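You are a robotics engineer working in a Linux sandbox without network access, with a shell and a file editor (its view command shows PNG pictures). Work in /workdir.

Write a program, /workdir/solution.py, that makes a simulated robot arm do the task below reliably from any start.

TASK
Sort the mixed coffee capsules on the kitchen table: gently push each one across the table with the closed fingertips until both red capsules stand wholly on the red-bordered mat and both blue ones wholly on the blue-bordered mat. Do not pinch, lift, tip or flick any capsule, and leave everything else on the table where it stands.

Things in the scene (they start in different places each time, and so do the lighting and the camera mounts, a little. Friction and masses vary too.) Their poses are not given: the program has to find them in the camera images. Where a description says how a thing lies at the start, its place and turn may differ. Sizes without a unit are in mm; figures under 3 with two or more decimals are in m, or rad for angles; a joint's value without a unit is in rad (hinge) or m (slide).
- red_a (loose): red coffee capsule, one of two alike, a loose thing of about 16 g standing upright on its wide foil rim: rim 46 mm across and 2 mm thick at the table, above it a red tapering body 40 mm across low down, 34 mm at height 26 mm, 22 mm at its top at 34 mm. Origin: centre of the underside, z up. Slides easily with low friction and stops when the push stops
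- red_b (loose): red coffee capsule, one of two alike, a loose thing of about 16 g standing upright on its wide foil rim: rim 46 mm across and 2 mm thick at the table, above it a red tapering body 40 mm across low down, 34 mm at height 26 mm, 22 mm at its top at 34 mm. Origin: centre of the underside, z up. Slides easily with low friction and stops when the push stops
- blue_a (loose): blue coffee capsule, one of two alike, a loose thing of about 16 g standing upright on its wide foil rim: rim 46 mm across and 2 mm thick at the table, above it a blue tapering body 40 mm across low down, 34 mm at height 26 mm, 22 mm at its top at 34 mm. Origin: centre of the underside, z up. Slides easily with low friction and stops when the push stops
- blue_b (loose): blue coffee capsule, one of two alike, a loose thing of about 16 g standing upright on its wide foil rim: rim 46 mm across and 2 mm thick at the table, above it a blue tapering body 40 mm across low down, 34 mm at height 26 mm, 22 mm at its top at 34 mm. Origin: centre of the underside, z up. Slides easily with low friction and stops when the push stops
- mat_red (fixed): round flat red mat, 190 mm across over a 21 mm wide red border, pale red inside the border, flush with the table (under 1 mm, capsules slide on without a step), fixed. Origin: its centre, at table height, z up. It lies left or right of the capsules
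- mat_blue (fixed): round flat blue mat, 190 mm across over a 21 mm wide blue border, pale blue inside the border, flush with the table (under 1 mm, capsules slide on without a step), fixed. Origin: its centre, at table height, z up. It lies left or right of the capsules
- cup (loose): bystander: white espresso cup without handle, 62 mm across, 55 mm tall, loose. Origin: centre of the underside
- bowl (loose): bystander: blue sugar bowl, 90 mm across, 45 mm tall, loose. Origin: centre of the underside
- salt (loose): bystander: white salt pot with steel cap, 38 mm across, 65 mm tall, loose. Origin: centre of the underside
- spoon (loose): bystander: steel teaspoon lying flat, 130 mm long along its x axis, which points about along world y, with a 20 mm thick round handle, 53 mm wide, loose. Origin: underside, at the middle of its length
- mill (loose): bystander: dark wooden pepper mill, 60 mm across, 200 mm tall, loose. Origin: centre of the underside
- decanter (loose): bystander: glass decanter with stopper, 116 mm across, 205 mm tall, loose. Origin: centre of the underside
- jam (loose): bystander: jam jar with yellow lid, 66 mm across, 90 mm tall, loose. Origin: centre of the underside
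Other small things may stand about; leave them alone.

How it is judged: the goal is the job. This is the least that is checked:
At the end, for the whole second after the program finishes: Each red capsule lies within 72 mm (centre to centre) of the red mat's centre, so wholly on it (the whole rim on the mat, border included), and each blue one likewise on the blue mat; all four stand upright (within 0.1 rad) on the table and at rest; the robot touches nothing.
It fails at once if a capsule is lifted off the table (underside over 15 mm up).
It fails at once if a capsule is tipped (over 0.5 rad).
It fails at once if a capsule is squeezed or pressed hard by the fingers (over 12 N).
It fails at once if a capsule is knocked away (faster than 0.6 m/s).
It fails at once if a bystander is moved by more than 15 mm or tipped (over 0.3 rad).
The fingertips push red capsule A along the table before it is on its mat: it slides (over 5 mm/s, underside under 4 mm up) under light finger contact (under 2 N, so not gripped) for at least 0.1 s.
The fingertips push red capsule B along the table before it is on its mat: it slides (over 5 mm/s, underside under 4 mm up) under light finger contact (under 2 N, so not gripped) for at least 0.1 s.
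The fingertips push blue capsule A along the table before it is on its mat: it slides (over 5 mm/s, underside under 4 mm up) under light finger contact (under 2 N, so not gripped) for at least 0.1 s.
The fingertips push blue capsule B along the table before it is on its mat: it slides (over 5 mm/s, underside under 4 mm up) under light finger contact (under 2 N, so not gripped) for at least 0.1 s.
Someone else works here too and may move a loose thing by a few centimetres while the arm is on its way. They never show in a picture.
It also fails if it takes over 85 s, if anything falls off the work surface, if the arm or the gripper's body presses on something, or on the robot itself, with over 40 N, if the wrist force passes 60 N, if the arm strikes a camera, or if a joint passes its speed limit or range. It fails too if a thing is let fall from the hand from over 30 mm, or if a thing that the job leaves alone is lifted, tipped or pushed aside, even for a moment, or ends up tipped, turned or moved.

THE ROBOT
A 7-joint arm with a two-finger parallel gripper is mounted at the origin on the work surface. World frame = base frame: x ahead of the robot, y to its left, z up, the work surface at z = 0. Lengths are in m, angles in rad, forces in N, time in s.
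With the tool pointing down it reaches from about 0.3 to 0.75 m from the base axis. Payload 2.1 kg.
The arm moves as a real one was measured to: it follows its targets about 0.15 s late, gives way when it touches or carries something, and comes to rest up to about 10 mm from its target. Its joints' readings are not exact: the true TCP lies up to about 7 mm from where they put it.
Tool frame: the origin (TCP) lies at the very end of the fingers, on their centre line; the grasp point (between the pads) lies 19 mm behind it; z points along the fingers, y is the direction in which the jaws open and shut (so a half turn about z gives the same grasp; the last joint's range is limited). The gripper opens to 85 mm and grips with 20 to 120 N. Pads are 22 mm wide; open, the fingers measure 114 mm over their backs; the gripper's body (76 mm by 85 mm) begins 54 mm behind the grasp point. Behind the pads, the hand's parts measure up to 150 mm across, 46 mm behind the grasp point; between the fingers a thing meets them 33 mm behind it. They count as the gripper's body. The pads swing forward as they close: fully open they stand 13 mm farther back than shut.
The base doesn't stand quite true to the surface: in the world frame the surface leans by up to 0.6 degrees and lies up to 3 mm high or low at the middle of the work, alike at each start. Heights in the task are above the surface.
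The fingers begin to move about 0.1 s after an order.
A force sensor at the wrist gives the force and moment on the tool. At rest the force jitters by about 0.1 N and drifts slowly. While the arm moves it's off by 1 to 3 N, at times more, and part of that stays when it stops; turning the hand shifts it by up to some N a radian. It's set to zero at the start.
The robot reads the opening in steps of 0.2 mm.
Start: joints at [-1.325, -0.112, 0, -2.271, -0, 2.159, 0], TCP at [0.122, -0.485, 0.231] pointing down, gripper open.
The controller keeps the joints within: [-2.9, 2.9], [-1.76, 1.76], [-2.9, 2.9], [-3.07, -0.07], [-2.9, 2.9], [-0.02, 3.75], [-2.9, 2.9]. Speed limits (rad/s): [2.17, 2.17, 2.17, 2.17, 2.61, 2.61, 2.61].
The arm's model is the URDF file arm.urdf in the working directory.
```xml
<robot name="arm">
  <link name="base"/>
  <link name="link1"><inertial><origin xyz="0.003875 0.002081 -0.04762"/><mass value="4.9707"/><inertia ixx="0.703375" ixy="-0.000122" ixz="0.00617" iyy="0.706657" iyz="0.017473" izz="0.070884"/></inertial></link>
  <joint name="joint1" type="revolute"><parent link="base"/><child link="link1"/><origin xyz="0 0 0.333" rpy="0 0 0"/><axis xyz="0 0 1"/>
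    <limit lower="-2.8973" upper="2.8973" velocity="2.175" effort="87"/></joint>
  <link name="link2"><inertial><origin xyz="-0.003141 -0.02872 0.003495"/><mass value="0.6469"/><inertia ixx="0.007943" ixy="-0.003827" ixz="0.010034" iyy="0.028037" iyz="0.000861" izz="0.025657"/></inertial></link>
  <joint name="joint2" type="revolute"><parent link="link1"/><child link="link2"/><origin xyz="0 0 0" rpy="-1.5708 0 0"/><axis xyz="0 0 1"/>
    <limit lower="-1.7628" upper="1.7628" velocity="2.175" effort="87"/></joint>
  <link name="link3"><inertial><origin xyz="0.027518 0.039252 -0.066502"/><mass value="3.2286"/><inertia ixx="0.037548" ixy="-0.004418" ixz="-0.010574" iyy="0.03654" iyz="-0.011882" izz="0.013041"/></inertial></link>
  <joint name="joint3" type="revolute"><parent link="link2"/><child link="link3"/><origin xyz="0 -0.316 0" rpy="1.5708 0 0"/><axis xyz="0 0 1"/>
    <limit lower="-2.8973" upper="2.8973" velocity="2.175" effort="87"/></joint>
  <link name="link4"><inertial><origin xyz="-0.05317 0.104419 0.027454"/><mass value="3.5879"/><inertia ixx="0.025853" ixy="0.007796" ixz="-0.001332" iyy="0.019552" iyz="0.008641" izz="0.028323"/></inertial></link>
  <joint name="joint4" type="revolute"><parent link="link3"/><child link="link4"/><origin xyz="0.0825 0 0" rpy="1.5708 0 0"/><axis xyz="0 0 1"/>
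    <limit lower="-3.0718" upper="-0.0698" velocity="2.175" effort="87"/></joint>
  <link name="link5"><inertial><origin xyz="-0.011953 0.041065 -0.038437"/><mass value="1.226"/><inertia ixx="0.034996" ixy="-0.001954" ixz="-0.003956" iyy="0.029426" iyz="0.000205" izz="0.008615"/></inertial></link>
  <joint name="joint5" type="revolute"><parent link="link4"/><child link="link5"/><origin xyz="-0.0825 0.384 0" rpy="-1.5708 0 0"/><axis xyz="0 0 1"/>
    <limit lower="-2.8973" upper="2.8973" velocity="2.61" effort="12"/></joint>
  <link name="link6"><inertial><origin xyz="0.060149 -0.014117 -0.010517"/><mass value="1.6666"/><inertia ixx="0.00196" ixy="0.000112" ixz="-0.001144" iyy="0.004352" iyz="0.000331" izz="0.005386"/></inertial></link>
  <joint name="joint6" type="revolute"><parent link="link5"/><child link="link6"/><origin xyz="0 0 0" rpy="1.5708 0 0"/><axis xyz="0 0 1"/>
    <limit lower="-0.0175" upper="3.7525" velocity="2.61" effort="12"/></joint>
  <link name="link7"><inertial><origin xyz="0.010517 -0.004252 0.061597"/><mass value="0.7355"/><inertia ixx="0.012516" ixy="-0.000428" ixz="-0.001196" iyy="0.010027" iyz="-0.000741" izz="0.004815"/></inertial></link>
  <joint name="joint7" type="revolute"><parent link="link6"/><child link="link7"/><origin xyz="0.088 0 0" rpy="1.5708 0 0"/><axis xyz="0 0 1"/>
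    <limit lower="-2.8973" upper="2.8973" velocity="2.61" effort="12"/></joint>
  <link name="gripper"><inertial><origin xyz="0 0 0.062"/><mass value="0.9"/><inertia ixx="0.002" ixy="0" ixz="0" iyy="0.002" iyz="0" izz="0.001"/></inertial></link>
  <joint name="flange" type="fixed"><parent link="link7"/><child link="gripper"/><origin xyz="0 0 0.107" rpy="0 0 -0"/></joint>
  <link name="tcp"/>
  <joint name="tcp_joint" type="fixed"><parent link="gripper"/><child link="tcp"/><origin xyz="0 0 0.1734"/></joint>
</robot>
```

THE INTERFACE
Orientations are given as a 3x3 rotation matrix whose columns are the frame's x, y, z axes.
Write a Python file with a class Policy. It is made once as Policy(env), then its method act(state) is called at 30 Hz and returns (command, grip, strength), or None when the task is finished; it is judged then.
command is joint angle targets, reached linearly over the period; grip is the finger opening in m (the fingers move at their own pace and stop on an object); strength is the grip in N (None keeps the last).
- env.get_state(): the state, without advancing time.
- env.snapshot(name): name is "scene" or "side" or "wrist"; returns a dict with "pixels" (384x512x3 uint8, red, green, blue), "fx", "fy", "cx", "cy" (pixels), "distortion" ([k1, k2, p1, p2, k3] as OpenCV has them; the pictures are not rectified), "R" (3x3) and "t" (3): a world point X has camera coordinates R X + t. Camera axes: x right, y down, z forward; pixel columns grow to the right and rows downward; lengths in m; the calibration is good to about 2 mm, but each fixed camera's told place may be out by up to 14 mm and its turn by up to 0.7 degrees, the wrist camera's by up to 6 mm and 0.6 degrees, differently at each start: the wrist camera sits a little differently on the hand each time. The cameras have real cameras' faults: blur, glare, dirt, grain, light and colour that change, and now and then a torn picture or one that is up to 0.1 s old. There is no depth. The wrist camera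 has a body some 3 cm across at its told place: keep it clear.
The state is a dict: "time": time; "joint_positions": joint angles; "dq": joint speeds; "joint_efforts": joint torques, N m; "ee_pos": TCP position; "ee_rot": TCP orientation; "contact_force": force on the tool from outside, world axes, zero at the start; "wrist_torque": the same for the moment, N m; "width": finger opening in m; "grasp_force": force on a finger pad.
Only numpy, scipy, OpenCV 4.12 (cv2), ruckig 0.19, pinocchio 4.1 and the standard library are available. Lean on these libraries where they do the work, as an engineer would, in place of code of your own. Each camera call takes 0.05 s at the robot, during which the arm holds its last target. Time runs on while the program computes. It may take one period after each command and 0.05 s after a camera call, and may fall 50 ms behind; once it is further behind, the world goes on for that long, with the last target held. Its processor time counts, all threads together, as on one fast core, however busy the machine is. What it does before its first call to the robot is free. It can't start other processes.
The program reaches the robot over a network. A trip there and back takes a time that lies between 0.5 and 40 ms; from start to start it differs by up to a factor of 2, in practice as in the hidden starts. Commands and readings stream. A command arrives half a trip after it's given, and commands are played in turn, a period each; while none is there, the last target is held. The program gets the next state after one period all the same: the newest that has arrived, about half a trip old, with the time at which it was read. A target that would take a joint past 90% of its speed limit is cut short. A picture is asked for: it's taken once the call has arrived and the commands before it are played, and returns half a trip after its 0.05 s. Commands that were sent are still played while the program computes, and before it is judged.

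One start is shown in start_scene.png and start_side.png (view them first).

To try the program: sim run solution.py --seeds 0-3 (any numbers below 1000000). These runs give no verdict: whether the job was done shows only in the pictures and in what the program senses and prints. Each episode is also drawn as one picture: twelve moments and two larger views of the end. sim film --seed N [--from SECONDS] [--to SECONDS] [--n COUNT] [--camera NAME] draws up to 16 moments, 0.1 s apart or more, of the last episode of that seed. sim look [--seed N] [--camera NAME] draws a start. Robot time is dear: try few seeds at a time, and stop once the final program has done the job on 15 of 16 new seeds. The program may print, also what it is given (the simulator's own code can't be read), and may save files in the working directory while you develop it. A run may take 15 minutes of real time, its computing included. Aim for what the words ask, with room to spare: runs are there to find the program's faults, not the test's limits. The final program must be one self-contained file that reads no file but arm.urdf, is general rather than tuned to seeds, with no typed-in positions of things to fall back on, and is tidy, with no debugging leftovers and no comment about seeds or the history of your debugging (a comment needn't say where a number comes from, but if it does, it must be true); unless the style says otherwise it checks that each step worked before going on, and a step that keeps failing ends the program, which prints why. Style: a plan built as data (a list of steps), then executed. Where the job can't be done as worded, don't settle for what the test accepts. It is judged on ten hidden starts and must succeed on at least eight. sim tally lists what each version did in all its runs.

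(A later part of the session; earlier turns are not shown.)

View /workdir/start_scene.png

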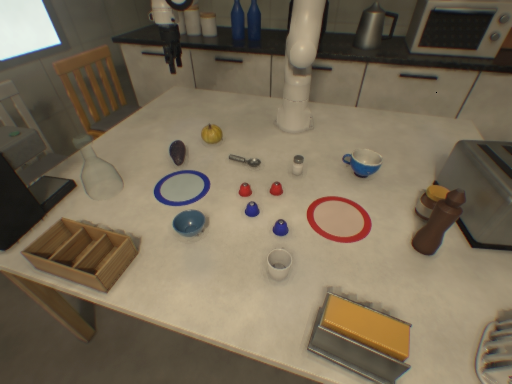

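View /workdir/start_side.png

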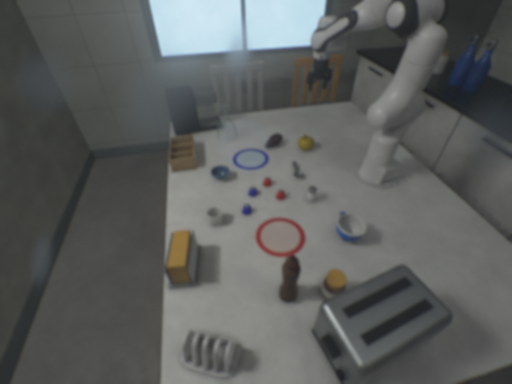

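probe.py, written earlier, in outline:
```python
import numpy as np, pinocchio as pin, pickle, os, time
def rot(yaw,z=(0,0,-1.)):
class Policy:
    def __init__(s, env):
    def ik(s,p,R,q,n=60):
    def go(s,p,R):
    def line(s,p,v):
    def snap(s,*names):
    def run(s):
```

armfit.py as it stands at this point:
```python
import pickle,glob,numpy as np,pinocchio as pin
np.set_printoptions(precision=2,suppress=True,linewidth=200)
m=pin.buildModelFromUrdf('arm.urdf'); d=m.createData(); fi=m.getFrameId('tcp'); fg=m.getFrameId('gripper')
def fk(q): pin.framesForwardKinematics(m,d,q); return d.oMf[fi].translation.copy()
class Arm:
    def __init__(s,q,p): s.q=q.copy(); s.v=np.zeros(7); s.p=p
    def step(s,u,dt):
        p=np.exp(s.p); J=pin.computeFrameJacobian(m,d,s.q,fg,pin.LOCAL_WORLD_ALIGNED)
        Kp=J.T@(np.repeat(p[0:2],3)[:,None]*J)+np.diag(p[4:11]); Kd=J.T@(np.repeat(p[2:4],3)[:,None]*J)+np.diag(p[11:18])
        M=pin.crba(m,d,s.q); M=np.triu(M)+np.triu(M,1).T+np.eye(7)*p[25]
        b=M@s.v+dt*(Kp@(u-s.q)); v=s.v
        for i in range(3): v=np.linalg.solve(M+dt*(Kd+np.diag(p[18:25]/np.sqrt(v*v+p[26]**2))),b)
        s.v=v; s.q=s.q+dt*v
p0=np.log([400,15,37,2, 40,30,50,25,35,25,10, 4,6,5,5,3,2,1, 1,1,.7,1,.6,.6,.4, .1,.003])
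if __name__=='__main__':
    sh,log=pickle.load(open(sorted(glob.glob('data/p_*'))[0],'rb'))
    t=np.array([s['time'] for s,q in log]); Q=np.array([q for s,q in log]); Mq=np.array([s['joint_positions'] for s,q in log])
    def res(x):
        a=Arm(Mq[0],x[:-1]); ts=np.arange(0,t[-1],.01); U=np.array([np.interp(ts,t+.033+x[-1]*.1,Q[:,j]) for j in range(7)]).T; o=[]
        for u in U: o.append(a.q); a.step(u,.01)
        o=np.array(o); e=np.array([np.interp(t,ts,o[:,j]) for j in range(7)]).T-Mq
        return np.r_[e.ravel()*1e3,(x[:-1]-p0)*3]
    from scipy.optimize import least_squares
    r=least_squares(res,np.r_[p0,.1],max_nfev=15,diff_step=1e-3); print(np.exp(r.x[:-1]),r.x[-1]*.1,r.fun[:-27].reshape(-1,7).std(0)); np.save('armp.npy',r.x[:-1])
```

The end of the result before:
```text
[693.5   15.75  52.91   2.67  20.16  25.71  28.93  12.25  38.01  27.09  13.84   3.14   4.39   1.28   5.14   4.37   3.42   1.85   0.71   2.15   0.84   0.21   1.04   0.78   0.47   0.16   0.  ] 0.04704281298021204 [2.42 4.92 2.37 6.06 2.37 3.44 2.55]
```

```bash
cd /workdir; cat > tune.py <<'E'
from armfit import *
from probe import rot,Policy
import itertools
P=Policy(None); p=np.load('armp.npy')
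def mj(u): return 10*u**3-15*u**4+6*u**5
def traj(a,th):
    dv=np.array([np.cos(th),np.sin(th),0]); yaw=(th-np.pi/2+np.pi/2)%np.pi-np.pi/2
    a=np.r_[a,.09]; s=np.array([.5,.2*np.sign(dv[1]),.09]); out=[]
    for i in range(1,40): out.append((s+(a-s)*mj(i/39),yaw*mj(i/39),0))
    out+=[(a,yaw,1)]*9; b=a-[0,0,.075]
    for i in range(1,28): out.append((a+(b-a)*mj(i/27),yaw,2))
    out+=[(b,yaw,3)]*6
    x=0
    for i in range(90): x+=min(.08,.03+i*.004)/30; out.append((b+dv*x,yaw,4))
    q=np.array([0,0,0,-2.2,0,2.2,0.]); q=P.ik(s,rot(0),q); o=[]
    for pp,y,k in out: q=P.ik(pp,rot(y),q,4); o.append((q,pp,k))
    return o,dv
T=[traj((.6,.12),-1.9),traj((.45,-.1),1.4),traj((.68,0),2.6),traj((.42,.1),-.3)]
def run(kp,ki,lag,dl,clamp,net=.03,fr=0):
    R=[]
    for o,dv in T:
        a=Arm(o[0][0],p); I=np.zeros(7); qm=o[0][0].copy(); U=[qm.copy()]*6; H=[a.q]*12; ref=[qm]*6; E={1:[],2:[],3:[],4:[]}
        for q,pp,k in o:
            ref.append(q); qm=qm+(ref[-1-dl]-qm)*(1-np.exp(-1/30/lag))
            e=np.clip(qm-H[-1-int(round(net*120))],-clamp,clamp); I=np.clip(I+ki*e/30,-.05,.05)
            U.append(q+kp*e+I)
            for j in range(4):
                a.step(U[-3]+(U[-2]-U[-3])*(j+1)/4,1/120); H.append(a.q)
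            er=fk(a.q)-pp
            if k: E[k].append([er@dv,er[0]*dv[1]-er[1]*dv[0],er[2]])
        E={k:np.array(v)*1e3 for k,v in E.items()}
        R.append([np.linalg.norm(E[1][-1]),np.abs(E[2][12:,:2]).max(),np.linalg.norm(E[3][-1]),-min(E[3][:,2].min(),0),np.abs(E[4][:,1]).max(),E[4][:,1].std(),np.abs(E[4][:,2]).max()])
    return np.mean(R,0)
print('hover, descent xy, low, undershoot, lat max, lat std, z max')
print(run(0,0,.12,2,.02))
for kp,ki,(lag,dl),c in itertools.product((.5,1,1.5),(2,5),((.09,2),(.13,2),(.06,3)),(.015,.04)): print(kp,ki,lag,dl,c,run(kp,ki,lag,dl,c))
E
OMP_NUM_THREADS=1 python tune.py
```

```text
hover, descent xy, low, undershoot, lat max, lat std, z max
[3.08 8.87 5.92 0.   3.54 1.26 6.58]
0.5 2 0.09 2 0.015 [2.9  7.06 3.47 3.41 5.8  2.34 4.8 ]
0.5 2 0.09 2 0.04 [4.93 7.08 5.88 6.3  4.33 1.8  6.18]
0.5 2 0.13 2 0.015 [4.63 6.55 2.84 1.12 5.62 2.02 4.29]
0.5 2 0.13 2 0.04 [4.97 6.17 3.99 2.49 4.3  1.44 5.54]
0.5 2 0.06 3 0.015 [2.59 7.08 3.57 3.55 5.73 2.32 4.8 ]
0.5 2 0.06 3 0.04 [5.21 7.03 5.94 6.55 4.2  1.81 6.15]
0.5 5 0.09 2 0.015 [5.63 9.99 9.27 9.36 5.09 1.86 9.49]
0.5 5 0.09 2 0.04 [ 7.12  8.19 11.77  7.79  7.7   1.76  5.88]
0.5 5 0.13 2 0.015 [ 7.78 10.15  8.26  6.15  4.49  1.56  7.34]
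0.5 5 0.13 2 0.04 [ 7.59  6.72 11.    3.74  7.59  1.63  4.85]
0.5 5 0.06 3 0.015 [5.85 9.99 9.01 9.53 4.93 1.83 9.49]
0.5 5 0.06 3 0.04 [ 6.24  8.19 12.25  8.73  8.06  1.83  5.85]
1 2 0.09 2 0.015 [3.74 6.89 2.96 2.85 5.56 2.   4.81]
1 2 0.09 2 0.04 [3.47 7.01 3.75 2.79 3.44 1.14 5.31]
1 2 0.13 2 0.015 [2.04 6.24 2.76 0.87 5.01 1.66 4.69]
1 2 0.13 2 0.04 [3.02 5.91 2.59 0.33 3.16 1.   5.33]
1 2 0.06 3 0.015 [3.92 6.94 3.14 3.14 5.45 1.99 4.88]
1 2 0.06 3 0.04 [3.94 7.02 4.02 3.23 3.16 1.09 5.21]
1 5 0.09 2 0.015 [ 5.3  11.19  8.94  6.64  5.23  1.91  8.45]
1 5 0.09 2 0.04 [5.44 9.61 7.38 3.3  4.62 2.17 5.44]
1 5 0.13 2 0.015 [5.26 8.23 5.04 2.94 5.21 1.65 5.58]
1 5 0.13 2 0.04 [4.3  7.65 5.67 1.67 3.11 1.56 5.06]
1 5 0.06 3 0.015 [ 5.8  11.12  8.73  6.87  4.99  1.83  8.46]
1 5 0.06 3 0.04 [4.85 9.22 6.98 3.09 4.25 2.07 5.38]
1.5 2 0.09 2 0.015 [4.49 7.35 4.48 3.86 6.4  2.63 5.14]
1.5 2 0.09 2 0.04 [ 4.47 10.31  3.91  2.51 14.27  6.95  6.38]
1.5 2 0.13 2 0.015 [4.18 7.03 4.69 2.83 6.82 3.22 5.17]
1.5 2 0.13 2 0.04 [ 2.73  8.06  5.72  0.19 12.7   6.59  4.78]
1.5 2 0.06 3 0.015 [5.2  7.54 4.91 4.38 6.51 2.75 5.34]
1.5 2 0.06 3 0.04 [ 4.94  9.25  5.36  2.29 13.17  6.87  5.95]
1.5 5 0.09 2 0.015 [ 4.92  9.87  9.03  5.97 13.66  6.06  8.03]
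1.5 5 0.09 2 0.04 [12.06 20.75 13.24  4.86 22.06 10.39 16.55]
1.5 5 0.13 2 0.015 [6.44 8.6  6.18 1.9  9.69 4.82 6.01]
1.5 5 0.13 2 0.04 [ 9.91 23.99 21.93  2.11 34.06 14.82 15.61]
1.5 5 0.06 3 0.015 [ 4.6   9.14  6.79  6.16 11.66  4.97  8.31]
1.5 5 0.06 3 0.04 [12.2  20.81 16.43  5.52 21.58  9.82 16.86]
```

```bash
cd /workdir; cat > eff.py <<'E'
from armfit import *
from scipy.optimize import least_squares
sh,log=pickle.load(open(sorted(glob.glob('data/p_*'))[0],'rb'))
t=np.array([s['time'] for s,q in log]); Q=np.array([q for s,q in log]); Mq=np.array([s['joint_positions'] for s,q in log]); V=np.array([s['dq'] for s,q in log]); T=np.array([s['joint_efforts'] for s,q in log])
G=np.array([pin.computeGeneralizedGravity(m,d,q).copy() for q in Mq]); A=np.gradient(V,t,axis=0)
R=np.array([pin.rnea(m,d,q,v,a).copy() for q,v,a in zip(Mq,V,A)])
print('tau-rnea rms',(T-R).std(0),'tau-g',(T-G).std(0))
for j in range(7):
    k=np.abs(V[:,j])>.01
    X=np.c_[np.sign(V[k,j]),V[k,j],A[k,j],np.ones(k.sum())]; c=np.linalg.lstsq(X,(T-R)[k,j],rcond=None)[0]; print(j,c,((T-R)[k,j]-X@c).std())
Js=[pin.computeFrameJacobian(m,d,q,fg,pin.LOCAL_WORLD_ALIGNED).copy() for q in Mq]
for dl in (.033,.045,.055,.065,.075,.085):
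    U=np.array([np.interp(t,t+dl,Q[:,j]) for j in range(7)]).T; X=[]
    for J,e,v in zip(Js,U-Mq,V):
        X.append(np.c_[J[:3].T@J[:3]@e,J[3:].T@J[3:]@e,-J[:3].T@J[:3]@v,-J[3:].T@J[3:]@v,np.diag(e),-np.diag(v),np.eye(7)])
    X=np.vstack(X); y=(T-G).ravel(); c=np.linalg.lstsq(X,y,rcond=None)[0]; print(dl,c,(y-X@c).reshape(-1,7).std(0))
E
python eff.py
```

```text
tau-rnea rms [1.11 1.55 0.88 0.73 0.78 0.68 0.36] tau-g [3.58 3.14 2.99 1.49 0.79 0.72 0.36]
0 [ 0.95  0.77  0.26 -0.2 ] 0.1900540766825882
1 [ 1.54  0.44  0.26 -1.15] 0.4174193892003345
2 [0.96 2.27 0.16 0.27] 0.28516703952931155
3 [0.71 0.03 0.11 0.54] 0.31850268074904714
4 [0.93 0.   0.06 0.1 ] 0.09059872141624731
5 [0.83 0.04 0.03 0.14] 0.09370630509166056
6 [ 0.36  0.06  0.04 -0.01] 0.03464973389297689
0.033 [323.34   0.72  24.23  -0.05  33.26  40.17  92.77  -0.46  31.34  17.81   3.97   8.32   7.77   1.62   1.23   4.56   1.68   0.55  -0.23  -0.72  -0.07   0.25  -0.04   0.01   0.02] [0.95 1.24 0.68 0.99 0.34 0.34 0.26]
0.045 [357.66   0.66  25.27  -0.05  37.96  42.73  90.84   0.07  34.01  19.46   4.58   8.67   7.98   1.9    1.52   4.77   1.83   0.61  -0.21  -0.64  -0.05   0.24  -0.05   0.02   0.02] [0.86 1.21 0.63 0.98 0.3  0.33 0.26]
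0.055 [390.68   0.53  26.16  -0.06  43.12  45.07  88.97   0.58  36.28  21.02   5.16   9.04   8.17   2.09   1.79   4.92   1.96   0.66  -0.19  -0.58  -0.03   0.23  -0.05   0.03   0.03] [0.78 1.18 0.59 0.98 0.26 0.31 0.25]
0.065 [428.45   0.26  27.09  -0.1   49.88  47.67  86.8    1.13  38.55  22.78   5.79   9.54   8.37   2.2    2.08   5.02   2.1    0.7   -0.17  -0.5   -0.01   0.22  -0.05   0.04   0.03] [0.68 1.15 0.54 0.98 0.22 0.29 0.26]
0.075 [466.46  -0.05  27.29  -0.13  56.5   50.18  84.35   1.89  40.48  24.51   6.35   9.85   8.49   2.28   2.41   4.99   2.19   0.72  -0.14  -0.43   0.01   0.21  -0.05   0.05   0.04] [0.6  1.13 0.51 0.98 0.18 0.28 0.26]
0.085 [508.26  -0.57  27.24  -0.19  64.36  52.89  81.52   2.72  42.28  26.42   6.84  10.17   8.61   2.28   2.76   4.9    2.26   0.71  -0.12  -0.35   0.03   0.21  -0.04   0.06   0.04] [0.54 1.12 0.5  0.99 0.16 0.26 0.26]
```

```bash
cd /workdir; python - <<'E'
s=open('armfit.py').read()
s=s.replace("b=M@s.v+dt*(Kp@(u-s.q))","b=M@s.v+dt*(Kp@(u-s.q)-s.p[27:34])")
s=s.replace("p0=np.log([400,15,37,2, 40,30,50,25,35,25,10, 4,6,5,5,3,2,1, 1,1,.7,1,.6,.6,.4, .1,.003])","p0=np.r_[np.log([750,15,37,2, 40,30,50,25,35,25,10, 4,6,5,5,3,2,1, .95,1.5,.96,.7,.93,.83,.36, .1,.003]),[-.2,-1,.27,.5,.1,.14,0]]")
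s=s[:s.index("if __name__")]+'''
def load(f):
    sh,log=pickle.load(open(f,'rb'))
    t=np.array([s['time'] for s,q in log]); Q=np.array([q for s,q in log]); Mq=np.array([s['joint_positions'] for s,q in log])
    g=np.where(np.diff(t)>.05)[0]
    return t,Q,Mq
if __name__=='__main__':
    D=[load(sorted(glob.glob('data/p_*'))[0]),load(sorted(glob.glob('old/p_*'))[0])]
    def res(x):
        E=[]
        for t,Q,Mq in D:
            a=Arm(Mq[0],x[:-1]); ts=np.arange(0,t[-1],.01); U=np.array([np.interp(ts,t+.033+x[-1]*.1,Q[:,j]) for j in range(7)]).T; o=[]
            for u in U: o.append(a.q); a.step(u,.01)
            o=np.array(o); E.append((np.array([np.interp(t,ts,o[:,j]) for j in range(7)]).T-Mq).ravel())
        return np.r_[np.concatenate(E)*1e3,(x[:-1]-p0)*10]
    from scipy.optimize import least_squares
    r=least_squares(lambda y:res(y-10),np.r_[p0,.2]+10,max_nfev=25,diff_step=1e-4,x_scale=.1); x=r.x-10; print(np.exp(x[:27]),x[27:],r.fun[:-34].reshape(-1,7).std(0)); np.save('armp.npy',x[:-1])
'''
open('armfit.py','w').write(s)
E
OMP_NUM_THREADS=1 python armfit.py
```

```text
[654.9   13.05  37.35   1.98  23.71  26.27  50.36  12.    37.86  27.01  10.83   4.51   5.32   5.56   4.63   4.08   2.77   1.34   0.8    1.39   0.74   0.48   0.93   0.84   0.37   0.07   0.  ] [-0.15 -0.91  0.07  0.29  0.08  0.08 -0.03  0.61] [0.87 3.41 0.93 4.88 1.34 1.83 0.99]
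```

```bash
cd /workdir; python - <<'E'
s=open('tune.py').read()
s=s[:s.index('def run')]+'''
KX=np.repeat([650,13],3);DX=np.repeat([37,2],3);KQ=np.array([24,26,50,12,38,27,11.]);DQ=np.array([4.5,5.3,5.6,4.6,4.1,2.8,1.3]);FR=np.array([.8,1.4,.75,.5,.9,.85,.37])
rng=np.random.default_rng(0)
PP=[p+np.r_[rng.normal(0,.1,18),rng.normal(0,.25,7),0,0,rng.normal(0,.2,7)*[1,2,1,2,.3,.3,.1]] for _ in T]
def run(kp,ki,lag,dl,clamp,net=.03,fr=.8,ff=1):
    R=[]
    for (o,dv),pq in zip(T,PP):
        a=Arm(o[0][0],pq); I=np.zeros(7); qm=o[0][0].copy(); U=[qm.copy()]*6; H=[a.q]*12; ref=[qm]*6; E={1:[],2:[],3:[],4:[]}; sg=np.zeros(7)
        for q,pp,k in o:
            ref.append(q); qm=qm+(ref[-1-dl]-qm)*(1-np.exp(-1/30/lag))
            v=(ref[-1]-ref[-2])*30; acc=(ref[-1]-2*ref[-2]+ref[-3])*900
            J=pin.computeFrameJacobian(m,d,q,fg,pin.LOCAL_WORLD_ALIGNED); K=J.T@(KX[:,None]*J)+np.diag(KQ); D=J.T@(DX[:,None]*J)+np.diag(DQ)
            M=pin.crba(m,d,q); M=np.triu(M)+np.triu(M,1).T
            e=np.clip(qm-H[-1-int(round(net*120))],-clamp,clamp); I=np.clip(I+ki*e/30,-.05,.05)
            w=v+4*e
            U.append(q-ff*v*0+np.linalg.solve(K,ff*(D@v+M@acc)+fr*FR*np.tanh(w/.02))+kp*e+I)
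            for j in range(4):
                a.step(U[-3]+(U[-2]-U[-3])*(j+1)/4,1/120); H.append(a.q)
            er=fk(a.q)-pp
            if k: E[k].append([er@dv,er[0]*dv[1]-er[1]*dv[0],er[2]])
        E={k:np.array(v)*1e3 for k,v in E.items()}
        R.append([np.linalg.norm(E[1][-1]),np.abs(E[2][12:,:2]).max(),np.linalg.norm(E[3][-1]),-min(E[3][:,2].min(),0),np.abs(E[4][:,1]).max(),E[4][:,1].std(),np.abs(E[4][:,2]).max()])
    return np.mean(R,0)
print('hover, descent xy, low, undershoot, lat max, lat std, z max')
for kp,ki,(lag,dl),fr in itertools.product((0,.4),(1,2.5),((.02,2),(.035,2)),(.5,.8)): print(kp,ki,lag,dl,fr,run(kp,ki,lag,dl,.02,fr=fr),run(kp,ki,lag,dl,.02,fr=fr,net=.055))
'''
open('tune.py','w').write(s)
E
OMP_NUM_THREADS=1 python tune.py
```

```text
hover, descent xy, low, undershoot, lat max, lat std, z max
0 1 0.02 2 0.5 [4.62 3.89 3.2  1.88 2.48 0.66 2.55] [7.55 4.84 4.64 3.7  3.07 0.79 3.5 ]
0 1 0.02 2 0.8 [3.95 2.82 2.87 2.09 1.96 0.57 1.36] [6.62 3.69 3.99 4.03 2.48 0.65 2.52]
0 1 0.035 2 0.5 [2.52 3.09 2.67 0.98 2.4  0.65 2.38] [6.29 4.34 3.9  2.83 2.81 0.73 2.99]
0 1 0.035 2 0.8 [2.08 2.26 2.6  1.2  1.63 0.54 1.21] [5.44 3.24 3.35 3.04 2.22 0.6  1.83]
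0 2.5 0.02 2 0.5 [3.64 3.87 3.55 3.45 2.73 0.99 2.16] [6.61 3.92 5.24 6.92 3.07 1.22 3.49]
0 2.5 0.02 2 0.8 [2.3  2.61 3.03 2.46 2.3  0.75 1.56] [6.02 2.75 3.81 6.23 2.47 0.85 2.13]
0 2.5 0.035 2 0.5 [2.03 3.69 2.77 1.76 2.74 1.02 2.17] [4.8  4.09 4.52 5.46 3.11 1.15 2.68]
0 2.5 0.035 2 0.8 [1.41 2.95 2.77 1.09 2.17 0.75 1.79] [4.17 2.48 3.42 4.47 2.47 0.83 1.83]
0.4 1 0.02 2 0.5 [2.72 3.1  1.9  0.55 1.99 0.55 2.11] [4.25 4.83 2.9  1.97 2.16 0.75 2.56]
0.4 1 0.02 2 0.8 [2.15 2.2  1.76 0.73 1.38 0.4  1.31] [3.29 3.4  2.71 1.82 1.71 0.41 1.99]
0.4 1 0.035 2 0.5 [1.68 2.54 1.37 0.01 1.86 0.54 2.06] [3.55 4.11 2.52 1.25 2.06 0.66 2.27]
0.4 1 0.035 2 0.8 [1.33 1.52 1.25 0.19 1.4  0.4  1.11] [2.74 2.87 2.27 1.15 1.49 0.38 1.67]
0.4 2.5 0.02 2 0.5 [2.43 3.55 1.68 0.53 1.74 0.69 2.18] [4.92 4.28 3.4  2.47 2.45 0.77 2.29]
0.4 2.5 0.02 2 0.8 [1.89 2.12 1.95 0.49 1.28 0.37 1.21] [4.19 3.01 3.14 2.24 1.61 0.51 2.16]
0.4 2.5 0.035 2 0.5 [1.31 2.94 1.36 0.   1.89 0.67 1.94] [3.54 4.1  3.08 1.39 2.31 0.74 2.18]
0.4 2.5 0.035 2 0.8 [1.06 2.   1.61 0.   1.55 0.48 1.3 ] [2.64 2.56 3.03 1.28 1.59 0.5  2.  ]
```

```bash
cd /workdir; cat > vis.py <<'E'
import cv2, numpy as np
from scipy.optimize import least_squares
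cv2.setNumThreads(1)
MAT_RADIUS, MAT_BORDER = 0.095, 0.021
COLOURS=("red","blue")
def unit(a): return np.stack([np.cos(a), np.sin(a)], -1)
class Grid:
    def __init__(self, centre, half, step):
        self.step=step; n=np.round(np.broadcast_to(half,2)/step).astype(int); self.origin=np.asarray(centre)-n*step; self.shape=(2*n[1]+1,2*n[0]+1)
    def xy(self,col,row): return self.origin+self.step*np.stack([col,row],-1)
    def peak(self,score):
        _,best,_,(c,r)=cv2.minMaxLoc(score); return self.xy(c,r),best
class Cal:
    def __init__(s): s.mount=np.zeros(6); s.plane=np.zeros(3)
class View:
    def __init__(self, shot, cal):
        self.cal=cal; self.R,self.t=np.array(shot['R']),np.array(shot['t'])
        self.K=np.array([[shot['fx'],0,shot['cx']],[0,shot['fy'],shot['cy']],[0,0,1]])
        rgb=cv2.undistort(shot['pixels'],self.K,np.array(shot['distortion'])).astype(np.float32)
        self.rgb=rgb/np.median(rgb[20:230:6,::6].reshape(-1,3),0)
        r,g,b=cv2.split(cv2.GaussianBlur(self.rgb,(0,0),.7)); s=(r+g+b)/3+.15
        self.tint={'red':(r-np.maximum(g,b))/s,'blue':(b-np.maximum(r,g))/s}
        self.valid=np.ones(r.shape,np.float32)
    def matrix(self):
        dR=cv2.Rodrigues(self.cal.mount[3:])[0]; M=np.c_[dR@self.R,dR@self.t+self.cal.mount[:3]]
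        T=np.eye(4); T[2,[0,1,3]]=self.cal.plane[0],self.cal.plane[1],self.cal.plane[2]-.55*self.cal.plane[0]
        return self.K@M@T
    def homography(self,h):
        P=self.matrix(); return np.c_[P[:,:2],P[:,2]*h+P[:,3]]
    def project(self,xy,h):
        p=xy@self.homography(h)[:,:2].T+self.homography(h)[:,2]; return p[...,:2]/p[...,2:]
    def ground(self,uv,h):
        H=np.linalg.inv(self.homography(h)); p=uv@H[:,:2].T+H[:,2]; return p[...,:2]/p[...,2:]
    def warp(self,img,grid,h):
        G=np.array([[grid.step,0,grid.origin[0]],[0,grid.step,grid.origin[1]],[0,0,1]])
        return cv2.warpPerspective(img,self.homography(h)@G,grid.shape[::-1],flags=cv2.INTER_LINEAR|cv2.WARP_INVERSE_MAP)
def sample(img,uv):
    return cv2.remap(img,uv.astype(np.float32),None,cv2.INTER_LINEAR)
def ring(r0,r1,step,size=None):
    n=int((size or r1)/step)+1; d=np.hypot(*np.mgrid[-n:n+1,-n:n+1])*step; k=((d>=r0)&(d<=r1)).astype(np.float32); return k/k.sum()
def hand_mask(views):
    b=np.sort([cv2.blur(v.rgb.mean(2),(3,3)) for v in views],0)[-2]
    m=(b<.5).astype(np.uint8); m[:200]=0
    n,l,st,_=cv2.connectedComponentsWithStats(m); m=(l==1+st[1:,4].argmax()).astype(np.uint8)
    top=np.argmax(m.any(1)); cols=np.nonzero(m[top:top+18].any(0))[0]
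    return m,top
def mat_points(v,colour,c):
    a=np.arange(0,2*np.pi,.07); r=np.arange(.060,.110,.0005)
    P=c+r[None,:,None]*unit(a)[:,None]; uv=v.project(P,0)
    pr=sample(v.tint[colour],uv); ok=sample(v.valid,uv).min(1)>.99
    out=[]
    for p,ang in zip(pr[ok],a[ok]):
        k=p.argmax(); hi=p[k]; lo=p[:6].mean(),p[-6:].mean()
        if hi-max(lo)<.12 or not 8<k<len(p)-8: continue
        i=np.nonzero(p[:k]<(hi+lo[0])/2)[0][-1]; j=k+np.nonzero(p[k:]<(hi+lo[1])/2)[0][0]
        r0=np.interp((hi+lo[0])/2,p[i:i+2],r[i:i+2]); r1=np.interp((hi+lo[1])/2,p[j:j-2:-1],r[j:j-2:-1])
        if abs(r1-r0-MAT_BORDER)<.004: out.append(c+(r0+r1)/2*unit(ang))
    return v.project(np.reshape(out,(-1,2)),0)
E
cat > t1.py <<'E'
from vis import *
import pickle,glob
np.set_printoptions(precision=2,suppress=True,linewidth=200)
rows=[];rows2=[]
for f in sorted(glob.glob('data/p_*')):
    sh,log=pickle.load(open(f,'rb')); cal=Cal(); A=[View(s,cal) for n,s,st in sh[1:]]; V=A[:5]
    m,top=hand_mask(V); m2=cv2.dilate(m,np.ones((15,15)))
    for v in A: v.valid=1-m2.astype(np.float32)
    G=Grid((.55,0),(.33,.42),.003); mats={}
    for c in COLOURS:
        E=sum(v.warp(v.tint[c]*v.valid,G,0) for v in V)/(sum(v.warp(v.valid,G,0) for v in V)+.3)
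        mats[c],s=G.peak(cv2.filter2D(E,-1,ring(.074,.095,G.step,.12)-ring(.1,.12,G.step,.12)))
    for it in range(2):
        obs=[(v,i,mat_points(v,c,mats[c])) for v in V for i,c in enumerate(COLOURS)]
        def res(x):
            cal.mount=x[:6]; cal.plane=x[6:9]
            return np.concatenate([(np.linalg.norm(v.ground(uv,0)-x[9+2*i:11+2*i],axis=1)-.0845)/.002 for v,i,uv in obs]+[x[:9]/[.003,.003,.003,.006,.006,.006,.007,.007,.004]])
        x0=np.r_[cal.mount,cal.plane,mats['red'],mats['blue']]; r0=res(x0)[:-9].std()*2
        r=least_squares(res,x0,loss='soft_l1',x_scale=.003); res(r.x); mats={'red':r.x[9:11],'blue':r.x[11:]}
        print(top,[len(o[2]) for o in obs],round(r0,2),round(r.fun[:-9].std()*2,2),r.x*1e3)
    for v in A[5:]:
        for c in COLOURS:
            uv=mat_points(v,c,mats[c])
            if len(uv)>15:
                P=v.ground(uv,0); q=least_squares(lambda x:np.linalg.norm(P-x[:2],axis=1)-x[2],np.r_[mats[c],.0845]); print('   low',len(uv),(q.x-np.r_[mats[c],.0845])*1e3)
    v,st=A[3],sh[4][2]
    tip=st['ee_pos']+st['ee_rot']@[-.011,0,0]; cal0=cal.plane.copy(); cal.plane=np.zeros(3); uv=v.project(tip[:2],tip[2]); cal.plane=cal0
    im=cv2.resize((np.clip(v.rgb[...,::-1]*160,0,255)).astype(np.uint8),None,fx=4,fy=4); cv2.circle(im,tuple(int(x) for x in uv*4+1.5),3,(0,0,255),-1)
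    cv2.drawContours(im,cv2.findContours(cv2.resize(m,None,fx=4,fy=4),0,2)[0],-1,(0,255,0)); rows2.append(im[860:1200,700:1060])
    G=Grid((.55,0),(.27,.3),.0015); o=[]
    for h in (.018,.045,.055,.064):
        o.append(sum(v.warp(v.rgb*v.valid[...,None],G,h) for v in V)/(sum(v.warp(v.valid,G,h) for v in V)+1e-3)[...,None])
    o.append(np.dstack([V[1].warp(x,G,.015) for x in (V[1].tint['red'],V[1].tint['red']*0,V[1].tint['blue'])])*1.5)
    rows.append(np.hstack(o)[...,::-1]*170)
cv2.imwrite('m.png',np.clip(np.vstack(rows),0,255).astype(np.uint8)); cv2.imwrite('m0.png',np.hstack(rows2))
E
python t1.py
```

View /workdir/m.png

View /workdir/m0.png

```text
234 [0, 60, 75, 90, 89, 90, 90, 90, 47, 0] 1.6 0.53 [   0.67    3.53    0.86    2.73   -1.52   -6.88    1.94   -3.92    4.16  507.01  286.39  537.92 -269.94]
234 [0, 60, 77, 90, 90, 86, 90, 90, 46, 0] 0.53 0.53 [   0.7     3.52    0.83    2.7    -1.54   -7.01    2.03   -3.8     4.16  507.06  286.36  537.89 -269.95]
   low 65 [-1.44  3.17  1.55]
   low 35 [ 2.46  1.39 -0.1 ]
   low 22 [0.77 2.95 0.83]
   low 31 [ 1.79  0.78 -0.32]
236 [61, 0, 90, 88, 90, 90, 82, 90, 0, 57] 1.79 0.55 [   4.14    4.25    1.46    5.11   -7.68  -13.05    2.37   -2.85    4.51  521.22 -259.44  544.38  244.82]
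236 [61, 0, 90, 89, 90, 90, 71, 90, 0, 56] 0.55 0.55 [   4.06    4.25    1.43    5.07   -7.47  -13.03    2.19   -2.93    4.47  521.19 -259.48  544.38  244.78]
   low 71 [-0.89  3.3   1.29]
   low 34 [ 2.3   1.95 -0.05]
   low 18 [0.35 3.49 0.11]
   low 38 [2.17 0.94 0.02]
   low 23 [1.39 2.87 1.02]
232 [49, 0, 90, 90, 70, 90, 80, 90, 0, 55] 2.03 0.56 [   2.94    2.04   -0.22   -0.87   -6.96  -14.27    3.     -2.09    4.4   503.15 -290.02  502.38  251.97]
232 [51, 0, 90, 90, 69, 90, 70, 90, 0, 53] 0.55 0.56 [   2.73    2.     -0.2    -0.91   -6.52  -14.02    2.78   -2.41    4.37  503.2  -290.08  502.37  251.94]
   low 81 [-1.73  2.89  1.22]
   low 25 [1.92 1.38 0.02]
   low 22 [1.81 0.29 0.33]
   low 23 [0.13 2.43 0.54]
229 [0, 67, 79, 90, 90, 90, 90, 90, 45, 0] 1.94 0.52 [   2.16    0.63   -0.4     5.37    1.14  -12.84    1.98   -3.49    4.27  540.9   260.86  520.81 -231.17]
229 [0, 68, 81, 90, 90, 90, 90, 90, 45, 0] 0.52 0.52 [   2.1     0.59   -0.39    5.27    1.27  -12.81    2.13   -3.55    4.31  540.89  260.86  520.79 -231.18]
   low 67 [-1.16  3.04  1.35]
   low 40 [ 2.21  1.45 -0.09]
   low 21 [1.07 2.65 0.9 ]
   low 48 [ 1.94  0.48 -0.04]
233 [70, 0, 90, 90, 90, 90, 90, 90, 0, 60] 1.62 0.53 [   2.75    3.79    3.67    7.7    -1.71  -16.53    1.01   -1.79    4.12  508.31 -230.32  508.8   234.87]
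233 [70, 0, 90, 90, 90, 90, 89, 90, 0, 60] 0.52 0.52 [   2.81    3.79    3.67    7.71   -1.75  -16.72    1.04   -1.7     4.12  508.26 -230.33  508.85  234.86]
   low 90 [-1.16  2.47  0.99]
   low 40 [ 2.15  1.33 -0.02]
   low 50 [ 1.9   0.66 -0.11]
   low 27 [1.07 2.6  1.3 ]
```

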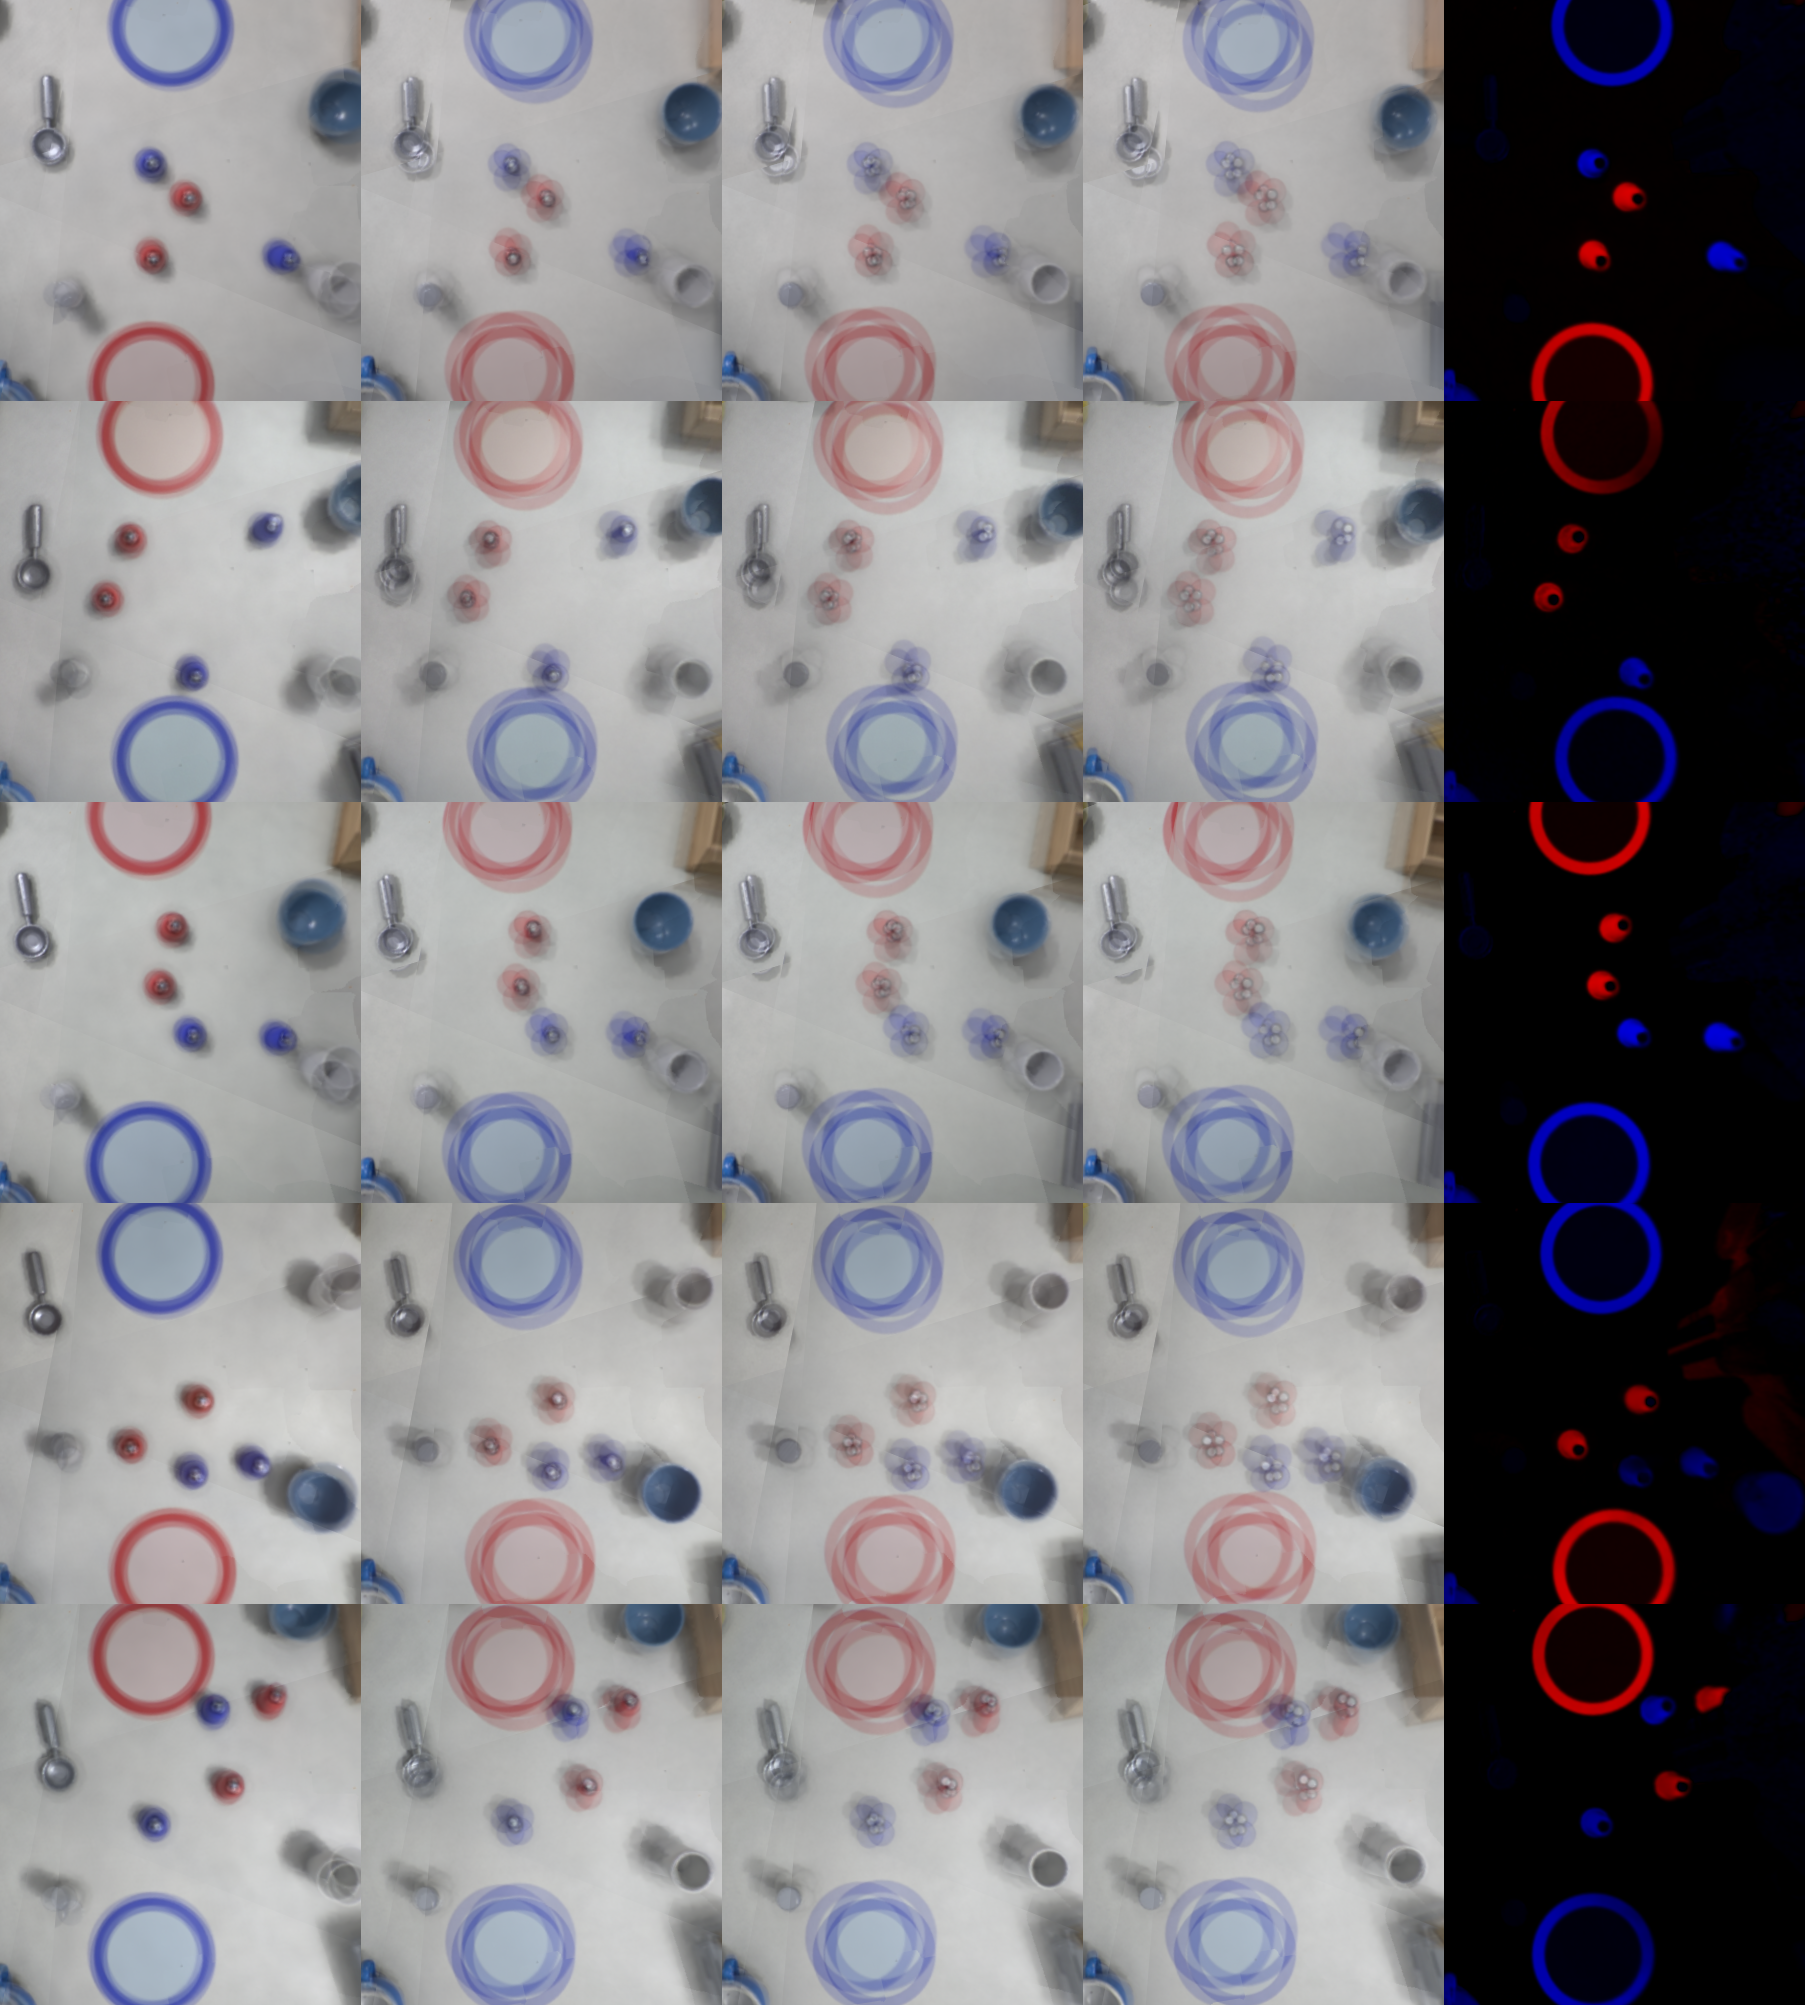

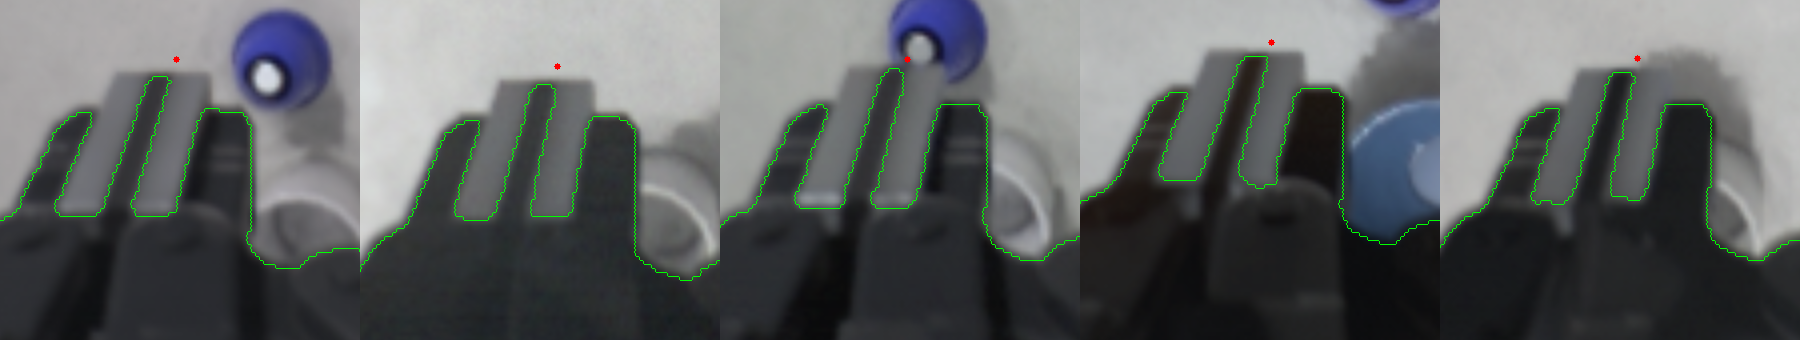

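```bash
cd /workdir; cat > t2.py <<'E'
from vis import *
import pickle,glob,pinocchio as pin
np.set_printoptions(precision=1,suppress=True,linewidth=200)
mo=pin.buildModelFromUrdf('arm.urdf'); d=mo.createData(); fi=mo.getFrameId('tcp')
def fk(q): pin.framesForwardKinematics(mo,d,q); return d.oMf[fi].homogeneous.copy()
for f in sorted(glob.glob('data/p_*')):
  sh,log=pickle.load(open(f,'rb'))
  for sig,nv in ((1e-5,5),(.004,5),(.004,8)):
    cal=Cal(); A=[View(s,cal) for n,s,st in sh[1:]]; V=A[:nv]
    for v,(n,s,st) in zip(A,sh[1:]):
        v.q=st['joint_positions']; T=np.eye(4); T[:3,:3]=v.R; T[:3,3]=v.t; v.X=T@fk(v.q)
    m,top=hand_mask(A[:5]); m2=cv2.dilate(m,np.ones((15,15)))
    for v in A: v.valid=1-m2.astype(np.float32)
    G=Grid((.55,0),(.33,.42),.003); mats={}
    for c in COLOURS:
        E=sum(v.warp(v.tint[c]*v.valid,G,0) for v in V)/(sum(v.warp(v.valid,G,0) for v in V)+.3)
        mats[c],s=G.peak(cv2.filter2D(E,-1,ring(.074,.095,G.step,.12)-ring(.1,.12,G.step,.12)))
    obs=[(v,i,mat_points(v,c,mats[c])) for v in V for i,c in enumerate(COLOURS)]
    def res(x):
        cal.mount=x[:6]; cal.plane=x[6:9]
        for v in A: T=v.X@np.linalg.inv(fk(v.q+x[13:])); v.R,v.t=T[:3,:3],T[:3,3]
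        return np.concatenate([(np.linalg.norm(v.ground(uv,0)-x[9+2*i:11+2*i],axis=1)-.0845)/.002 for v,i,uv in obs]+[x[:9]/[.003,.003,.003,.006,.006,.006,.007,.007,.004],x[13:]/sig])
    x0=np.r_[cal.mount,cal.plane,mats['red'],mats['blue'],np.zeros(7)]
    r=least_squares(res,x0,loss='soft_l1',x_scale=.003); res(r.x); mats={'red':r.x[9:11],'blue':r.x[11:13]}
    st=sh[-1][2]; 
    print(sig,nv,round(r.fun[:-16].std()*2,2),r.x[:9]*1e3,r.x[13:]*1e3,'tip dz',round((fk(A[-1].q+r.x[13:])[2,3]-st['ee_pos'][2]-cal.plane@[st['ee_pos'][0]-.55,st['ee_pos'][1],1])*1e3,1))
    o=[]
    for v in A[5:]:
        for c in COLOURS:
            uv=mat_points(v,c,mats[c])
            if len(uv)>25:
                P=v.ground(uv,0); q=least_squares(lambda x:np.linalg.norm(P-x[:2],axis=1)-x[2],np.r_[mats[c],.0845]); o.append((q.x-np.r_[mats[c],.0845])*1e3)
    v=A[3]; tip=(fk(v.q+r.x[13:])@[-.011,0,0,1]); cal.plane=np.zeros(3)
    print('      ',*o,'tip px',v.project(tip[:2],tip[2]),top,np.nonzero(m[top+2])[0].mean())
E
python t2.py
```

```text
1e-05 5 0.53 [ 0.7  3.5  0.9  2.7 -1.5 -6.9  1.9 -3.9  4.2] [-0.  0.  0. -0.  0.  0.  0.] tip dz -4.2
       [-1.4  3.2  1.6] [ 2.4  1.4 -0.1] [ 1.8  0.8 -0.3] tip px [218.8 229.5] 234 213.5
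0.004 5 0.11 [-0.1  2.9  1.9  0.6  0.1  5.6 -0.7  1.4  3.3] [ 0.   3.5  1.5 -1.9  7.5  1.  -2. ] tip dz -5.6
       [-0.2  0.1  0.5] [ 0.5 -0.5  0.2] [ 0.4 -0.3 -0.3] tip px [217.7 228.3] 234 213.5
0.004 8 0.12 [-1.   2.8  1.7 -0.1  1.1  8.7 -1.7  1.2  2.9] [ 0.   5.   1.9 -1.5  8.1  1.2 -2.2] tip dz -5.8
       [-0.   0.1  0.2] [ 0.  -0.2  0.1] [-0.1  0.2 -0.4] tip px [216.3 228.2] 234 213.5
1e-05 5 0.55 [  4.1   4.2   1.5   5.1  -7.7 -13.    2.4  -2.8   4.5] [-0.  0.  0. -0.  0. -0.  0.] tip dz -4.4
       [-0.9  3.2  1.3] [ 2.3  1.9 -0.1] [2.1 0.9 0. ] tip px [224.  231.3] 236 220.0
0.004 5 0.13 [ 2.6  3.7  2.6  2.4 -5.   2.6 -1.6  1.2  3. ] [ 0.   4.9  1.7 -1.7  8.4  1.7 -2.1] tip dz -5.9
       [-0.   0.5  0.3] [-0.2  0.2  0.2] [0.3 0.  0.1] tip px [221.8 230.3] 236 220.0
0.004 8 0.13 [ 2.9  3.7  2.4  2.  -5.4  3.3 -2.9  2.3  2.7] [ 0.   5.4  1.6 -1.8  9.1  1.9 -2.5] tip dz -5.9
       [0.  0.  0.1] [-0.3 -0.2  0.3] [ 0.1 -0.2  0.1] tip px [222.1 230.4] 236 220.0
1e-05 5 0.56 [  2.9   2.   -0.2  -0.9  -7.  -14.3   3.   -2.1   4.4] [-0.  0.  0. -0.  0.  0.  0.] tip dz -4.3
       [-1.7  2.7  1.2] tip px [221.7 229.6] 232 217.5
0.004 5 0.1 [ 1.3  1.4  1.  -2.8 -4.   1.6 -0.5  1.8  3.7] [ 0.   4.2  1.9 -1.2  8.4  0.1 -1.4] tip dz -6.1
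       [-0.3  0.3  0.3] [-0.4 -0.   0.2] tip px [219.5 228.1] 232 217.5
0.004 8 0.1 [ 1.4  1.1  1.  -3.4 -4.   1.9 -1.7  2.3  3.7] [ 0.   5.   2.  -0.7  8.8 -0.3 -1.5] tip dz -6.4
       [-0.1  0.   0.1] [-0.3 -0.1  0.2] tip px [219.6 227.7] 232 217.5
1e-05 5 0.52 [  2.2   0.6  -0.4   5.4   1.1 -12.8   2.   -3.5   4.3] [-0.  0.  0. -0.  0. -0.  0.] tip dz -4.3
       [-1.1  3.   1.4] [ 2.2  1.4 -0.1] [ 1.9  0.4 -0. ] tip px [222.6 225.3] 229 217.5
0.004 5 0.1 [ 1.1  0.2  0.6  3.3  2.8  2.5 -0.7  1.3  3.3] [ 0.   3.6  1.7 -1.8  7.9  1.1 -0.8] tip dz -5.6
       [-0.3  0.1  0.3] [ 0.1 -0.4  0.2] [ 0.4 -0.5  0.1] tip px [220.9 224.4] 229 217.5
0.004 8 0.09 [ 0.5 -0.   0.6  2.5  3.5  4.9 -2.1  1.3  3.1] [ 0.   4.8  2.  -1.4  8.6  0.9 -1.3] tip dz -5.9
       [-0.1  0.   0.1] [-0.2 -0.2  0.2] [ 0.1 -0.2  0.1] tip px [220. 224.] 229 217.5
1e-05 5 0.53 [  2.8   3.8   3.7   7.7  -1.7 -16.5   1.   -1.8   4.1] [-0.  0.  0. -0.  0. -0.  0.] tip dz -4.1
       [-1.1  2.5  1. ] [ 2.1  1.4 -0. ] [ 1.9  0.7 -0.1] [1.1 2.6 1.3] tip px [223.8 229.4] 233 220.0
0.004 5 0.15 [ 1.5  3.2  4.6  4.7  0.4  0.1 -2.6  2.4  2.8] [ 0.   3.4  1.5 -2.7  8.5  2.2 -0.3] tip dz -5.3
       [-0.   0.1  0.2] [-0.1 -0.4  0.3] [ 0.2 -0.3  0.2] tip px [221.9 228.3] 233 220.0
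0.004 8 0.14 [ 1.2  3.1  4.7  4.7  0.7  0.7 -2.8  2.6  2.7] [ 0.   4.6  1.7 -2.   8.8  1.8 -0.5] tip dz -5.6
       [-0.   0.   0.1] [-0.2 -0.2  0.2] [ 0.1 -0.2  0.1] tip px [221.6 228.2] 233 220.0
```

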